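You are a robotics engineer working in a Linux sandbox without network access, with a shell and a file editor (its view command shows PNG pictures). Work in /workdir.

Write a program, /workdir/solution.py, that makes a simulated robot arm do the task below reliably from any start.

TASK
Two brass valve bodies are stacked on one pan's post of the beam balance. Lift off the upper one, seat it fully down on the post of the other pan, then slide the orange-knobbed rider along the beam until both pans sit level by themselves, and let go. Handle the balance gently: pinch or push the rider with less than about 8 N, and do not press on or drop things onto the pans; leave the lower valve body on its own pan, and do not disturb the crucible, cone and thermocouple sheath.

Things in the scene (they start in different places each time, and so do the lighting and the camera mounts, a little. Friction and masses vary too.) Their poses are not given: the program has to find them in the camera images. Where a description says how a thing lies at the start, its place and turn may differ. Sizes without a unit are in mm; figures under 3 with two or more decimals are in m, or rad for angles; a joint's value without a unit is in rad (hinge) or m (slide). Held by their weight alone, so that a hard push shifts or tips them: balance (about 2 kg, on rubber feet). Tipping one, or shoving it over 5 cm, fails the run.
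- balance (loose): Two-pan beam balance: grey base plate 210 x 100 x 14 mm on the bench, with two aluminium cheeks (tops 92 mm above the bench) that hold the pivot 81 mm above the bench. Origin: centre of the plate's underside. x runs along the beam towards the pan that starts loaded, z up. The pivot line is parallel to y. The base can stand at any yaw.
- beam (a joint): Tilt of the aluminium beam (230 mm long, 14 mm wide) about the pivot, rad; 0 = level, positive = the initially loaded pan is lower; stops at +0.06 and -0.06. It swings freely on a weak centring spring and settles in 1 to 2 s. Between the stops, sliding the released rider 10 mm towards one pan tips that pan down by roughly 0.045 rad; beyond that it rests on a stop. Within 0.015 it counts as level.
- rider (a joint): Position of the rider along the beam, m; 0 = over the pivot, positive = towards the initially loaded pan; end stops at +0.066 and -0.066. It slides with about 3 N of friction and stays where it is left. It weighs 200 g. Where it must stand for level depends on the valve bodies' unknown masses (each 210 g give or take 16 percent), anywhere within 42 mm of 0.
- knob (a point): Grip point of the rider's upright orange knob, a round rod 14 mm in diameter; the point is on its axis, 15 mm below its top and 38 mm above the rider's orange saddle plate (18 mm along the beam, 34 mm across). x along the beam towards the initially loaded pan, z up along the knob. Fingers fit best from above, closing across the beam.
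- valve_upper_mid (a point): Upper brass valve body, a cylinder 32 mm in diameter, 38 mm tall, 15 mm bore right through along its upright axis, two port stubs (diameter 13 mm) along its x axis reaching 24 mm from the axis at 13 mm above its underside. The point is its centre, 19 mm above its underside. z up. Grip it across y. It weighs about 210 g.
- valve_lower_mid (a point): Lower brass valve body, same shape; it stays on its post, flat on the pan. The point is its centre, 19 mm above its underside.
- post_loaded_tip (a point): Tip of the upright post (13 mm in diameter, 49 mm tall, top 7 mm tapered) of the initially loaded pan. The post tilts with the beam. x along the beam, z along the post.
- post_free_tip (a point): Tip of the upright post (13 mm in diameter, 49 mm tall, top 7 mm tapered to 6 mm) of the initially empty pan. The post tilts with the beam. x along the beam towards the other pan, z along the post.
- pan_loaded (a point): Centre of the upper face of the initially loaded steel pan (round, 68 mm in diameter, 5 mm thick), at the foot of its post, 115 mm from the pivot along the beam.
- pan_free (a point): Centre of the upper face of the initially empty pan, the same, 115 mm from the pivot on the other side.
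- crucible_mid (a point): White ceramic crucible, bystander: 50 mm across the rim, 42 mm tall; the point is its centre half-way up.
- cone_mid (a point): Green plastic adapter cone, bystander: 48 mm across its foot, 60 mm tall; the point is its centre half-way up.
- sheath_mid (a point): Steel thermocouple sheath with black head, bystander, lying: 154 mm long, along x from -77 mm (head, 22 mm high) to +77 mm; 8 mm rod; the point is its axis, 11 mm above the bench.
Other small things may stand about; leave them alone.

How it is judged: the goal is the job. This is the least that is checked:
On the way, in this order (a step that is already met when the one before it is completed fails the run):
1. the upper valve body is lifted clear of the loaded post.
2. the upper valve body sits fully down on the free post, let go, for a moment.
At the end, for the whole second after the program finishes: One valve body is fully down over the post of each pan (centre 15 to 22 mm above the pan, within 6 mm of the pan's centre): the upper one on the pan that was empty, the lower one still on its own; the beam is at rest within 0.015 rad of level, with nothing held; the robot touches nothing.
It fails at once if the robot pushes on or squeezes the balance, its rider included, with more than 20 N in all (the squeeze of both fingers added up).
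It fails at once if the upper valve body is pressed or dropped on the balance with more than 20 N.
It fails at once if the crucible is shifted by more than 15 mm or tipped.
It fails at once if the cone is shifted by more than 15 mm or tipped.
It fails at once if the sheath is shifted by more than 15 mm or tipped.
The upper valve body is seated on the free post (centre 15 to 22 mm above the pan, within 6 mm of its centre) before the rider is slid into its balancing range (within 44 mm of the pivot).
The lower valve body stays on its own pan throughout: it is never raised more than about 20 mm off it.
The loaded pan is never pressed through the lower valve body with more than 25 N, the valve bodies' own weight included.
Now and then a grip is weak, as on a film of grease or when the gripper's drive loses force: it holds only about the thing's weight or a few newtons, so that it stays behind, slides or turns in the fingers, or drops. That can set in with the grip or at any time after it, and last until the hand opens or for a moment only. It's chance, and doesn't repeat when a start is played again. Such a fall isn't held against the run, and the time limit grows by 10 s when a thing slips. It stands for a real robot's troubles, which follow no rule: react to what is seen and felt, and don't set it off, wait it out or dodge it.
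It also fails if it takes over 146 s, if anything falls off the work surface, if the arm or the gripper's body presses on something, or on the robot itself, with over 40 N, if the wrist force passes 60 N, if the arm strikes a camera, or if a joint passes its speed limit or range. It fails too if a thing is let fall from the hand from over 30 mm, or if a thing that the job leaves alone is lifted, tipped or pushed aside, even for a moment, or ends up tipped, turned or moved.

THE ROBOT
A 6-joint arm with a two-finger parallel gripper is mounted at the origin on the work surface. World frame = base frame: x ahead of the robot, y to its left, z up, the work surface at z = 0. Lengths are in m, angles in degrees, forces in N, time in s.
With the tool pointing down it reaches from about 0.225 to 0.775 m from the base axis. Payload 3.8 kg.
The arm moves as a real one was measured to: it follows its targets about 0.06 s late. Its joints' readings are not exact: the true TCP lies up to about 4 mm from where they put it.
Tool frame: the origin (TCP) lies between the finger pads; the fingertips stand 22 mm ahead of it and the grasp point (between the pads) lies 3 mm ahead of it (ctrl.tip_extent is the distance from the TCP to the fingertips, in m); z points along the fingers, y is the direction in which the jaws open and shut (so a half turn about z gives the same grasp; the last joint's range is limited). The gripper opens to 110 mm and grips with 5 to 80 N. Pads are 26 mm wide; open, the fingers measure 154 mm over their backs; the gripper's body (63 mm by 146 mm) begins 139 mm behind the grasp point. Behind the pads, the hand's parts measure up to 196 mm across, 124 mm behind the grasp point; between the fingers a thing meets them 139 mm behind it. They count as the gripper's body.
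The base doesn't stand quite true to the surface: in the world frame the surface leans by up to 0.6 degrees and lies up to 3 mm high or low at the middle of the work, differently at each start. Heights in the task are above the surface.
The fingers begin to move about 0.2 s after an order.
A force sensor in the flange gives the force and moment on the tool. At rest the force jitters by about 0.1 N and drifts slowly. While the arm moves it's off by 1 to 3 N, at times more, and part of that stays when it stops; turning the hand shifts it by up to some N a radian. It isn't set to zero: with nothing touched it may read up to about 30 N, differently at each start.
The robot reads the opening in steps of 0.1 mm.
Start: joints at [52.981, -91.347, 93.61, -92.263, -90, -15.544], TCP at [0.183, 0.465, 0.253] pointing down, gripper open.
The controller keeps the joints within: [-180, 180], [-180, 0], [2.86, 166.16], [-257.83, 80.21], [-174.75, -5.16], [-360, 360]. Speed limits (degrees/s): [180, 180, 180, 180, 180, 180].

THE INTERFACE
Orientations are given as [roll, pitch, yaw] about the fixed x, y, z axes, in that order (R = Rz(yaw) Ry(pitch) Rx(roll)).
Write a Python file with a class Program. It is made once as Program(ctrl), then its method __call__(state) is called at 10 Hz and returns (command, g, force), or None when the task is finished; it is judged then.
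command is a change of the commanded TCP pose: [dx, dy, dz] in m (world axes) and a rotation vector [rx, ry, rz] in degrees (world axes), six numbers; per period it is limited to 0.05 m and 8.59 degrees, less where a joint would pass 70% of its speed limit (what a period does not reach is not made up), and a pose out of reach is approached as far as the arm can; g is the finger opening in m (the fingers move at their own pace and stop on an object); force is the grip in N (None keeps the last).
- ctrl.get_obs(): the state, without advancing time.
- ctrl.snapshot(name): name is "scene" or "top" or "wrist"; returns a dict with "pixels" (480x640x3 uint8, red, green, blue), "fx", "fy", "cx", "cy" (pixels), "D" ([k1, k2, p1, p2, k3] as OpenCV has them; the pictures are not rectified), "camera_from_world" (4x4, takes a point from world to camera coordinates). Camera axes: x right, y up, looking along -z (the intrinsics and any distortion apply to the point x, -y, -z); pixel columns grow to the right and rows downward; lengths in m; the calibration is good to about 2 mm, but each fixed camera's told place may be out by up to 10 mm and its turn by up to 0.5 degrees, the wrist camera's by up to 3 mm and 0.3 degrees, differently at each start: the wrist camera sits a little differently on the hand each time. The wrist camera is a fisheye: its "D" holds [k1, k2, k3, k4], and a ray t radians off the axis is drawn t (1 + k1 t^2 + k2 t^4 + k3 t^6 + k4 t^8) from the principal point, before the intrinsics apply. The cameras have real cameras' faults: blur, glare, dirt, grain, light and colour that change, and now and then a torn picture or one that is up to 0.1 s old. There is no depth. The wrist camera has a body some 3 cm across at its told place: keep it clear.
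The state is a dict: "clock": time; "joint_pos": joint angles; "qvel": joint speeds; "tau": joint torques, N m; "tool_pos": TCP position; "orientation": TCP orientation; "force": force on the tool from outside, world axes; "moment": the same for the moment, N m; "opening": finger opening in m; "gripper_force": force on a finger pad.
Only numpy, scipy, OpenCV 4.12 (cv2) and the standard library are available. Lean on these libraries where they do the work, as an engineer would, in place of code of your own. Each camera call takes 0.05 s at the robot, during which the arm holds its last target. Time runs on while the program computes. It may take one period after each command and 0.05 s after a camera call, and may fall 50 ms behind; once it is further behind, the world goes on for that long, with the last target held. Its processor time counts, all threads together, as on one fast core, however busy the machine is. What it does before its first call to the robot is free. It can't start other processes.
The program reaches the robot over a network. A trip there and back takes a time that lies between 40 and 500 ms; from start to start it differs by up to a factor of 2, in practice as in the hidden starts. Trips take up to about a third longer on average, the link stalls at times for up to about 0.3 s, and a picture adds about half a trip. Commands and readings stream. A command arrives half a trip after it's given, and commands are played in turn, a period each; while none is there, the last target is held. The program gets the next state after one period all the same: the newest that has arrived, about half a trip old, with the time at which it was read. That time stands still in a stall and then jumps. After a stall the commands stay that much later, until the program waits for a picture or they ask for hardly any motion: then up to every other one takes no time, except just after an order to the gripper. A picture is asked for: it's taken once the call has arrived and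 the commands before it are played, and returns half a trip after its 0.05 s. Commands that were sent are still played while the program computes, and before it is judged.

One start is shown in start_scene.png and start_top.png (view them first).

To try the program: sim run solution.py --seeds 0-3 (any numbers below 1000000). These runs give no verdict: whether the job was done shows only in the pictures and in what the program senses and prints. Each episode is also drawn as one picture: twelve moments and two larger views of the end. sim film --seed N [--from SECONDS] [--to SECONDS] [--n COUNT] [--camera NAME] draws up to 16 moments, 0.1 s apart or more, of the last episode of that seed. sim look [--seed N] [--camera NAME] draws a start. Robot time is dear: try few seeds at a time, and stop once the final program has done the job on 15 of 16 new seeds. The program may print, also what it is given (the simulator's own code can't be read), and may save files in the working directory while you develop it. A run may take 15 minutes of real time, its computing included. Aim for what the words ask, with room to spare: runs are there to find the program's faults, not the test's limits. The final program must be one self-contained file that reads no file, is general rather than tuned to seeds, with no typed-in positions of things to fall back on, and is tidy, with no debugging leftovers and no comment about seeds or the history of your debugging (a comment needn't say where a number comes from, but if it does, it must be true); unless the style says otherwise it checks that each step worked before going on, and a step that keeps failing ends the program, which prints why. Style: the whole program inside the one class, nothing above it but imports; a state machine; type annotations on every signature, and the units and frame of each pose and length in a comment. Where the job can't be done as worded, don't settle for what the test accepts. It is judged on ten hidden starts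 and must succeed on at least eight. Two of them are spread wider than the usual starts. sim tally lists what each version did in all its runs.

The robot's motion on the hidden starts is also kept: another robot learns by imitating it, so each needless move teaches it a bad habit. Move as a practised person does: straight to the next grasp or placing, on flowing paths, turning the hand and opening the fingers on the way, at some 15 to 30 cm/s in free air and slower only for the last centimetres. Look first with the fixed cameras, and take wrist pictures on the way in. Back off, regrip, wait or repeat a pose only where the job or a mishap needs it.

View /workdir/start_scene.png

View /workdir/start_top.png

```bash
cd /workdir; ls -la; sim --help; sim run --help; sim look --help; sim film --help; nproc; python3 -V; python3 -c "import scipy,numpy;print(scipy.__version__,numpy.__version__)"; pip list 2>/dev/null
```

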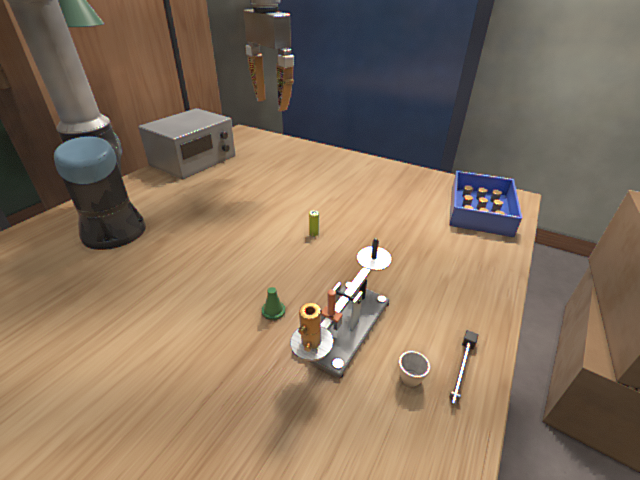

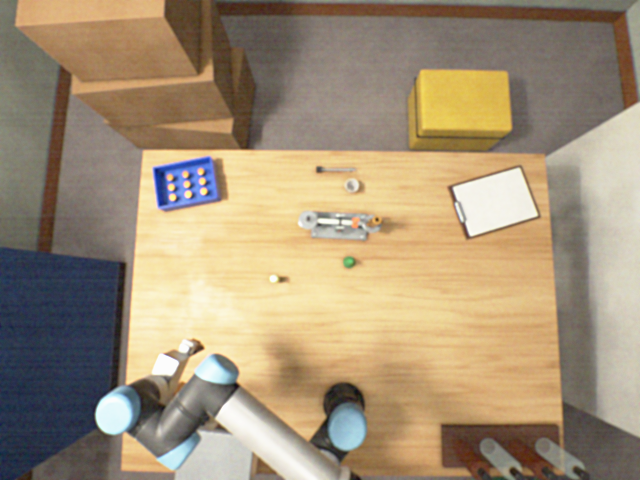

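```text
total 816
drwxr-xr-x  3 agent agent   4096 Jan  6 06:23 .
drwxr-xr-x 23 root  root    4096 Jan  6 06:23 ..
drwxr-xr-x  2 agent agent   4096 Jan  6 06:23 pics
-rw-r--r--  1 agent agent 415386 Jan  1  1970 start_scene.png
-rw-r--r--  1 agent agent 402951 Jan  1  1970 start_top.png
usage: sim [-h] {run,look,film,tally} ...

positional arguments:
  {run,look,film,tally}

options:
  -h, --help            show this help message and exit
usage: sim run [-h] [--seeds SEEDS] [--film] program

positional arguments:
  program

options:
  -h, --help     show this help message and exit
  --seeds SEEDS
  --film
usage: sim look [-h] [--seed SEED] [--camera CAMERA]

options:
  -h, --help       show this help message and exit
  --seed SEED
  --camera CAMERA
usage: sim film [-h] [--seed SEED] [--from START] [--to STOP] [--n N]
                [--camera CAMERA]

options:
  -h, --help       show this help message and exit
  --seed SEED
  --from START
  --to STOP
  --n N
  --camera CAMERA
4
Python 3.13.15
1.16.1 2.3.5
```

```bash
cd /workdir; mkdir -p data dev; cat > dev/probe.py <<'E'
import numpy as np, pickle, time, os
class Program:
    def __init__(s, ctrl):
        s.c=ctrl
    def __call__(s, st):
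        d={'st':st,'tip':s.c.tip_extent}
        for n in ('scene','top','wrist'):
            d[n]=s.c.snapshot(n)
            print(n,{k:v for k,v in d[n].items() if k!='pixels'}, s.c.get_obs()['clock'])
        print(st, [a for a in dir(s.c) if a[0]!='_'])
        pickle.dump(d,open('/workdir/data/p_%d.pkl'%(time.time()*1000),'wb'))
        return None
E
time sim run dev/probe.py --seeds 0-1; ls data pics; sim look --seed 2 --camera wrist
```

```text
seed 0: ran (2.8 s)
  peaks (forces smoothed over 0.04 s; joint_speed as a share of its limit): {'wrist_N': 0.03, 'joint_speed': 0.0}
  printed:
    scene {'fx': 367.67999999999995, 'fy': 367.67999999999995, 'cx': 319.5, 'cy': 239.5, 'D': array([0., 0., 0., 0., 0.]), 'camera_from_world': array([[ 0.8618217 ,  0.50720266,  0.00296773, -0.5013643 ],
           [-0.33256107,  0.56063939,  0.75834465,  0.05544446],
           [ 0.3829706 , -0.65454483,  0.65184706, -0.97193585],
           [ 0.        ,  0.        ,  0.        ,  1.        ]])} 0.3417
    top {'fx': 334.2857142857143, 'fy': 334.2857142857143, 'cx': 321.5, 'cy': 245.49999999999997, 'D': array([-0.0298,  0.    ,  0.    ,  0.    ,  0.    ]), 'camera_from_world': array([[-0.01017925, -0.99994059, -0.0038974 ,  0.06863576],
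           [ 0.99315297, -0.01056361,  0.11634252, -0.55994369],
           [-0.11637678, -0.00268644,  0.9932015 , -1.18722925],
           [ 0.        ,  0.        ,  0.        ,  1.        ]])} 0.85
    wrist {'fx': 419.3, 'fy': 419.0, 'cx': 319.5, 'cy': 239.5, 'D': array([-0.012,  0.   ,  0.   ,  0.   ]), 'camera_from_world': array([[ 9.30983781e-01, -3.65060473e-01,  2.26306351e-04,
            -2.21722722e-02],
           [ 3.53955095e-01,  9.02510558e-01, -2.45337488e-01,
            -4.52467335e-01],
           [ 8.93587753e-02,  2.28485324e-01,  9.69437706e-01,
            -5.81456673e-01],
           [ 0.00000000e+00,  0.00000000e+00,  0.00000000e+00,
             1.00000000e+00]])} 1.3583
    {'clock': 0.0, 'joint_pos': array([ 52.97980303, -91.34780719,  93.61328232, -92.26293538,
           -90.00021046, -15.54824109]), 'qvel': array([ 0.08063564, -0.04402429, -0.16680351, -0.09589324, -0.14280186,
           -0.0166024 ]), 'tau': array([-3.77766385e-03, -2.33393724e+01, -2.45622449e+01, -2.82513352e+00,
           -1.90180964e-03,  5.64555207e-03]), 'tool_pos': array([0.18303175, 0.46526702, 0.25308234]), 'orientation': array([ 1.79999522e+02, -2.50321031e-03, -1.11471956e+02]), 'force': array([  9.54891354,  18.48217035, -30.96587343]), 'moment': array([ 0.81163974, -0.0940497 ,  0.1951704 ]), 'gripper_force': 0.0, 'opening': 0.11055799999999999} ['PlanningError', 'get_obs', 'snapshot', 'tip_extent']
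seed 1: ran (2.83 s)
  peaks (forces smoothed over 0.04 s; joint_speed as a share of its limit): {'wrist_N': 0.02, 'joint_speed': 0.0}
  printed:
    scene {'fx': 367.67999999999995, 'fy': 367.67999999999995, 'cx': 319.5, 'cy': 239.5, 'D': array([0., 0., 0., 0., 0.]), 'camera_from_world': array([[ 0.86887389,  0.49503212,  0.00116996, -0.51062731],
           [-0.30158932,  0.52746849,  0.79424233,  0.04169136],
           [ 0.39255835, -0.69044927,  0.6076    , -0.95646398],
           [ 0.        ,  0.        ,  0.        ,  1.        ]])} 0.3333
    top {'fx': 334.2857142857143, 'fy': 334.2857142857143, 'cx': 321.5, 'cy': 245.49999999999997, 'D': array([-0.0298,  0.    ,  0.    ,  0.    ,  0.    ]), 'camera_from_world': array([[-0.0199472 , -0.99978762, -0.00517944,  0.09384855],
           [ 0.99282747, -0.0204186 ,  0.11779941, -0.55040969],
           [-0.11788015, -0.00279252,  0.9930239 , -1.20393311],
           [ 0.        ,  0.        ,  0.        ,  1.        ]])} 0.8583
    wrist {'fx': 419.3, 'fy': 419.0, 'cx': 319.5, 'cy': 239.5, 'D': array([-0.012,  0.   ,  0.   ,  0.   ]), 'camera_from_world': array([[ 9.30983799e-01, -3.65060425e-01,  2.28522639e-04,
            -2.21744186e-02],
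           [ 3.53955464e-01,  9.02510145e-01, -2.45338477e-01,
            -4.52466710e-01],
           [ 8.93571247e-02,  2.28487034e-01,  9.69437455e-01,
            -5.81456441e-01],
           [ 0.00000000e+00,  0.00000000e+00,  0.00000000e+00,
             1.00000000e+00]])} 1.35
    {'clock': 0.0, 'joint_pos': array([ 52.98186568, -91.34574455,  93.61053212, -92.26499803,
           -89.99952291, -15.54342825]), 'qvel': array([-0.02139699,  0.0343429 , -0.15220088,  0.03004242,  0.1821896 ,
            0.13341693]), 'tau': array([-2.27430673e-01, -2.29376935e+01, -2.45881468e+01, -2.84852663e+00,
            6.39517211e-03,  1.30535012e-02]), 'tool_pos': array([0.18303049, 0.46530051, 0.2530922 ]), 'orientation': array([ 1.79999597e+02,  3.30607399e-04, -1.11474706e+02]), 'force': array([  2.78798447, -17.52750406,  -7.9824846 ]), 'moment': array([ 0.02258689, -0.09162911,  0.22349155]), 'gripper_force': 0.0, 'opening': 0.11055799999999999} ['PlanningError', 'get_obs', 'snapshot', 'tip_extent']
2 run
data:
p_1799216649918.pkl
p_1799216650546.pkl

pics:
picture: /workdir/pics/look_1.png

real	0m13.696s
user	0m0.059s
sys	0m0.021s
```

```bash
cd /workdir; for s in 2 3 4 5 6 7 8 9; do sim look --seed $s --camera scene;  sim look --seed $s --camera top; done; ls pics; python3 -c "
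import cv2;print(cv2.imread('pics/look_2.png').shape)"
```

View /workdir/pics/look_1.png

```text
picture: /workdir/pics/look_2.png
picture: /workdir/pics/look_3.png
picture: /workdir/pics/look_4.png
picture: /workdir/pics/look_5.png
picture: /workdir/pics/look_6.png
picture: /workdir/pics/look_7.png
picture: /workdir/pics/look_8.png
picture: /workdir/pics/look_9.png
picture: /workdir/pics/look_10.png
picture: /workdir/pics/look_11.png
picture: /workdir/pics/look_12.png
picture: /workdir/pics/look_13.png
picture: /workdir/pics/look_14.png
picture: /workdir/pics/look_15.png
picture: /workdir/pics/look_16.png
picture: /workdir/pics/look_17.png
look_1.png
look_10.png
look_11.png
look_12.png
look_13.png
look_14.png
look_15.png
look_16.png
look_17.png
look_2.png
look_3.png
look_4.png
look_5.png
look_6.png
look_7.png
look_8.png
look_9.png
(480, 640, 3)
```

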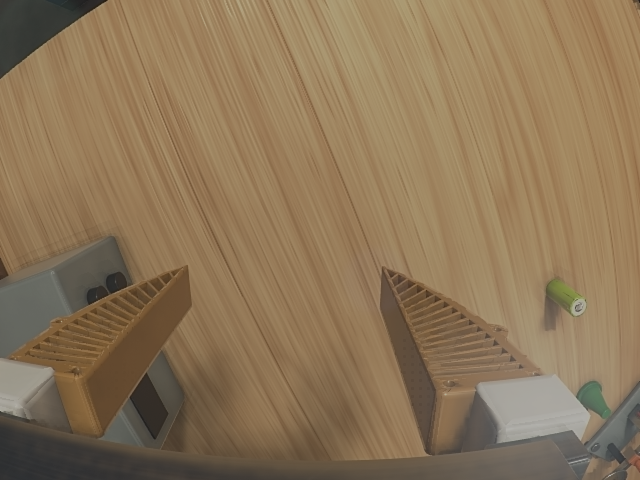

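```bash
cd /workdir; python3 -c "
import cv2,numpy as np
for k,off in (('sc',2),('tp',3)):
    ims=[cv2.imread('pics/look_%d.png'%(off+2*i)) for i in range(8)]
    if k=='sc': ims=[cv2.resize(i[130:480,160:600],None,fx=1.1,fy=1.1) for i in ims]
    else: ims=[cv2.resize(i[130:340,200:464],None,fx=1.85,fy=1.85,interpolation=cv2.INTER_CUBIC) for i in ims]
    cv2.imwrite('dev/%s.png'%k,np.vstack([np.hstack(ims[:4]),np.hstack(ims[4:])]))
"
```

View /workdir/dev/sc.png

View /workdir/dev/tp.png

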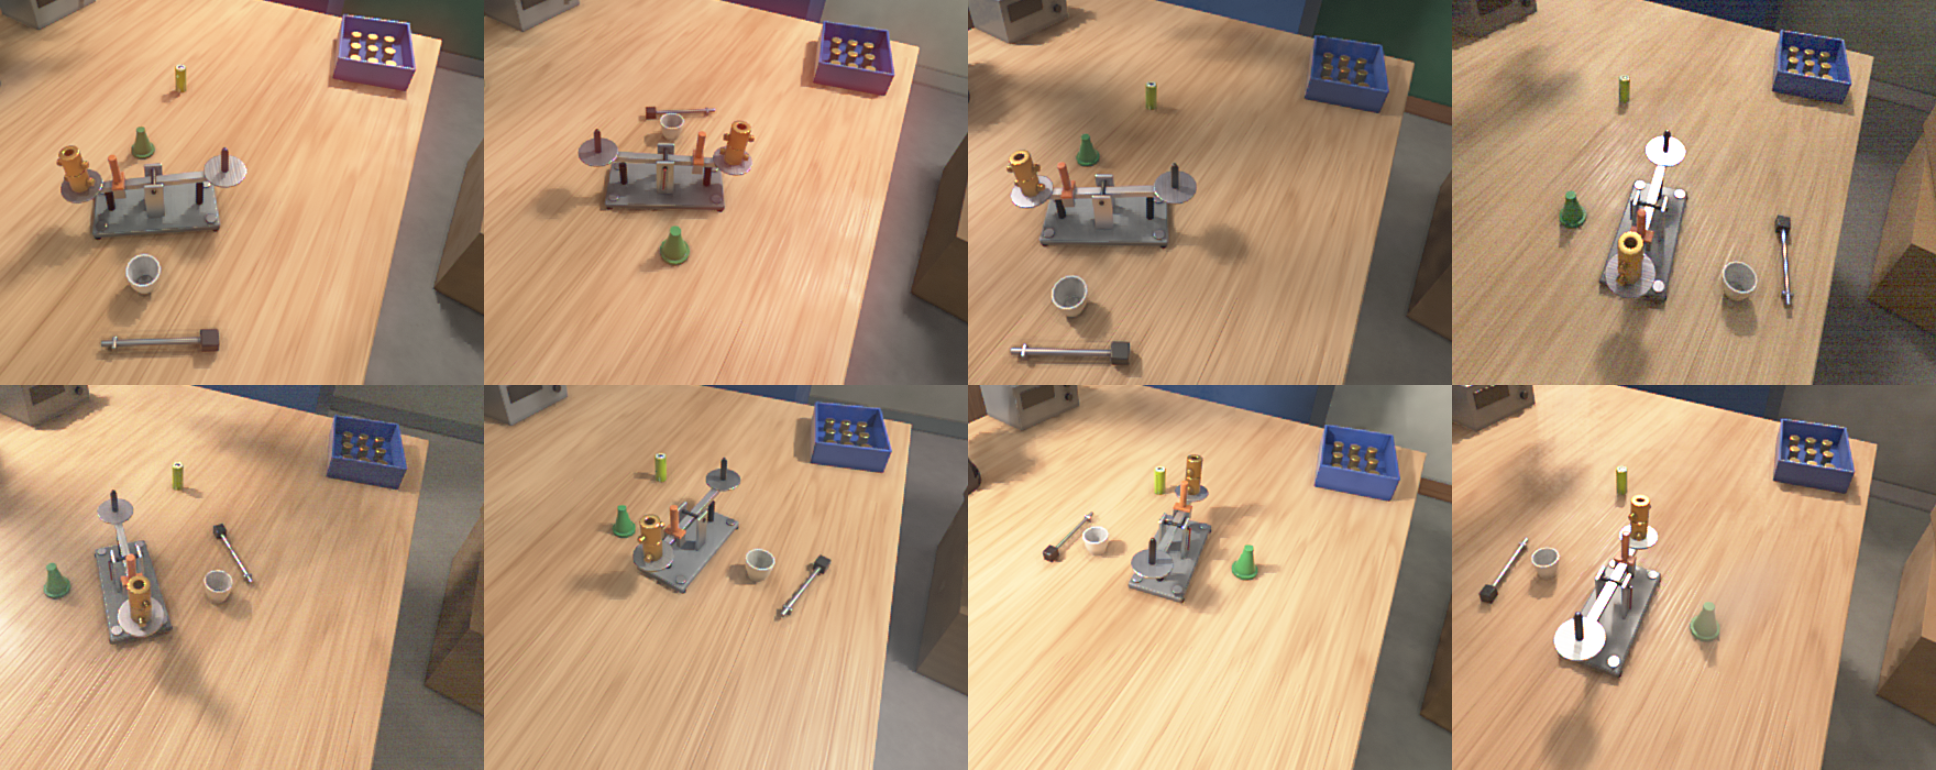

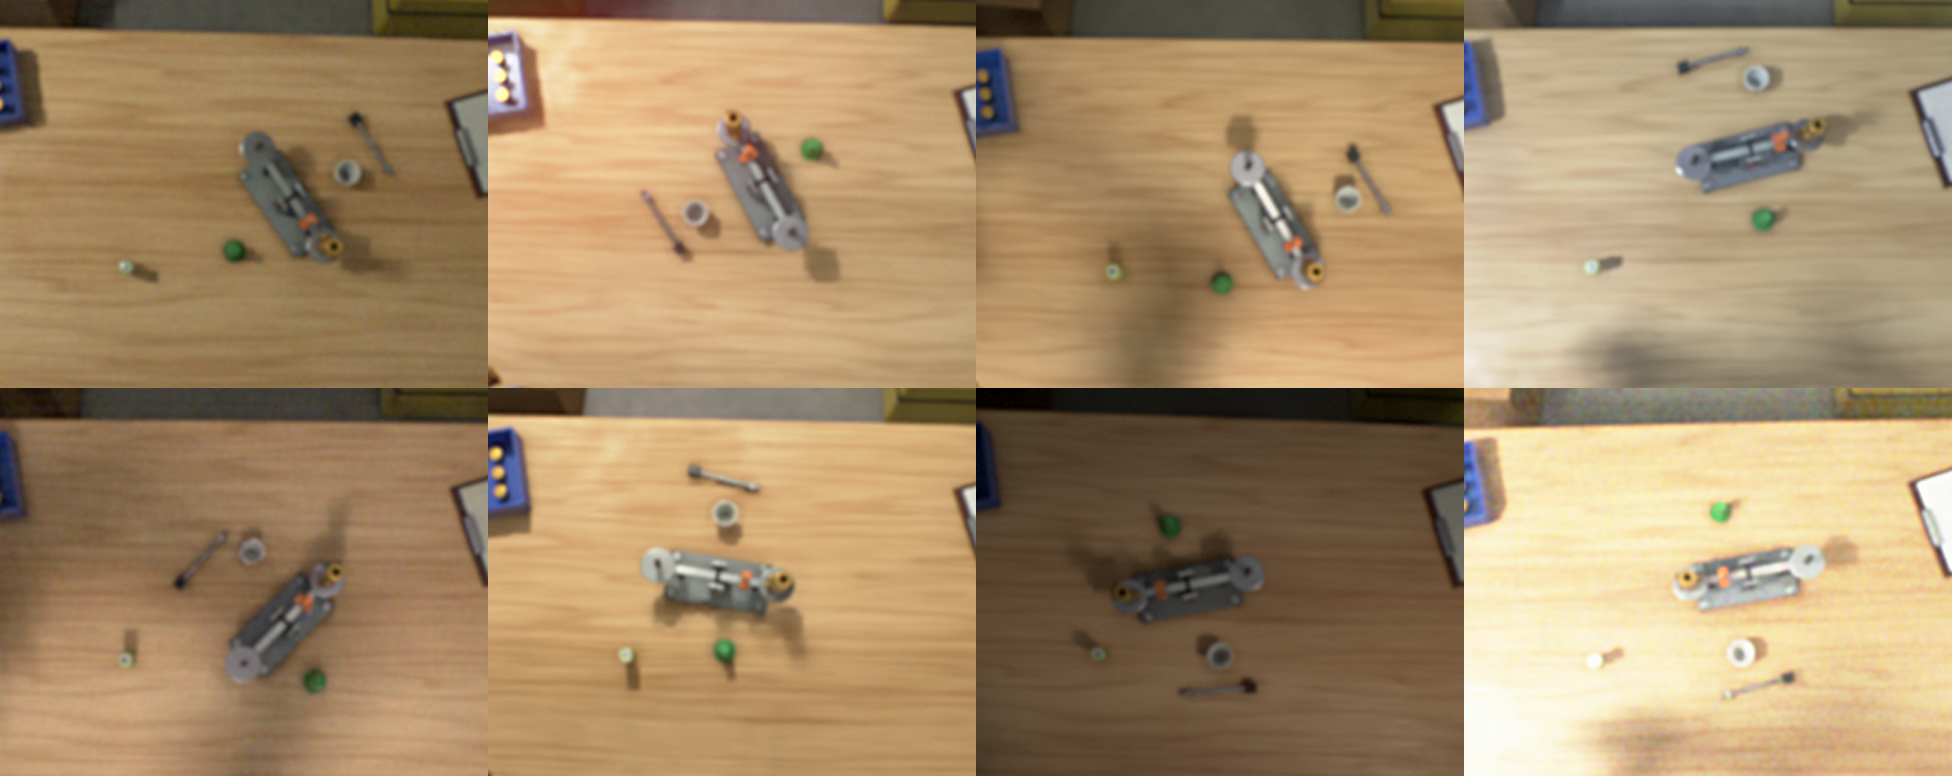

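```bash
cd /workdir; cat > dev/a.py <<'E'
import pickle,glob,cv2,numpy as np
from scipy.spatial.transform import Rotation as Ro
fs=sorted(glob.glob('data/p_*'))
o=[]
for f in fs:
    d=pickle.load(open(f,'rb'))
    o.append(np.hstack([d[k]['pixels'][...,::-1] for k in ('scene','top','wrist')]))
    for k in ('scene','top'): print(k,np.linalg.inv(d[k]['camera_from_world'])[:3,3])
    T=np.eye(4);T[:3,:3]=Ro.from_euler('xyz',d['st']['orientation'],degrees=True).as_matrix();T[:3,3]=d['st']['tool_pos']
    print(np.round(np.linalg.inv(T)@np.linalg.inv(d['wrist']['camera_from_world']),5),d['tip'])
cv2.imwrite('dev/o.png',np.vstack(o))
E
python3 dev/a.py
```

View /workdir/dev/o.png

```text
scene [ 0.82274816 -0.41296662  0.59299543]
top [0.41864249 0.05952724 1.24457063]
[[-1.0600e-03 -9.6945e-01 -2.4529e-01 -8.1330e-02]
 [-1.0000e+00  9.7000e-04  4.9000e-04 -2.1430e-02]
 [-2.3000e-04  2.4530e-01 -9.6945e-01 -1.9961e-01]
 [ 0.0000e+00  0.0000e+00  0.0000e+00  1.0000e+00]] 0.022
scene [ 0.83171232 -0.42960381  0.54863189]
top [0.40641405 0.07922801 1.26085838]
[[-1.1100e-03 -9.6944e-01 -2.4534e-01 -8.1310e-02]
 [-1.0000e+00  1.0100e-03  5.0000e-04 -2.1440e-02]
 [-2.4000e-04  2.4534e-01 -9.6944e-01 -1.9959e-01]
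 [ 0.0000e+00  0.0000e+00  0.0000e+00  1.0000e+00]] 0.022
```

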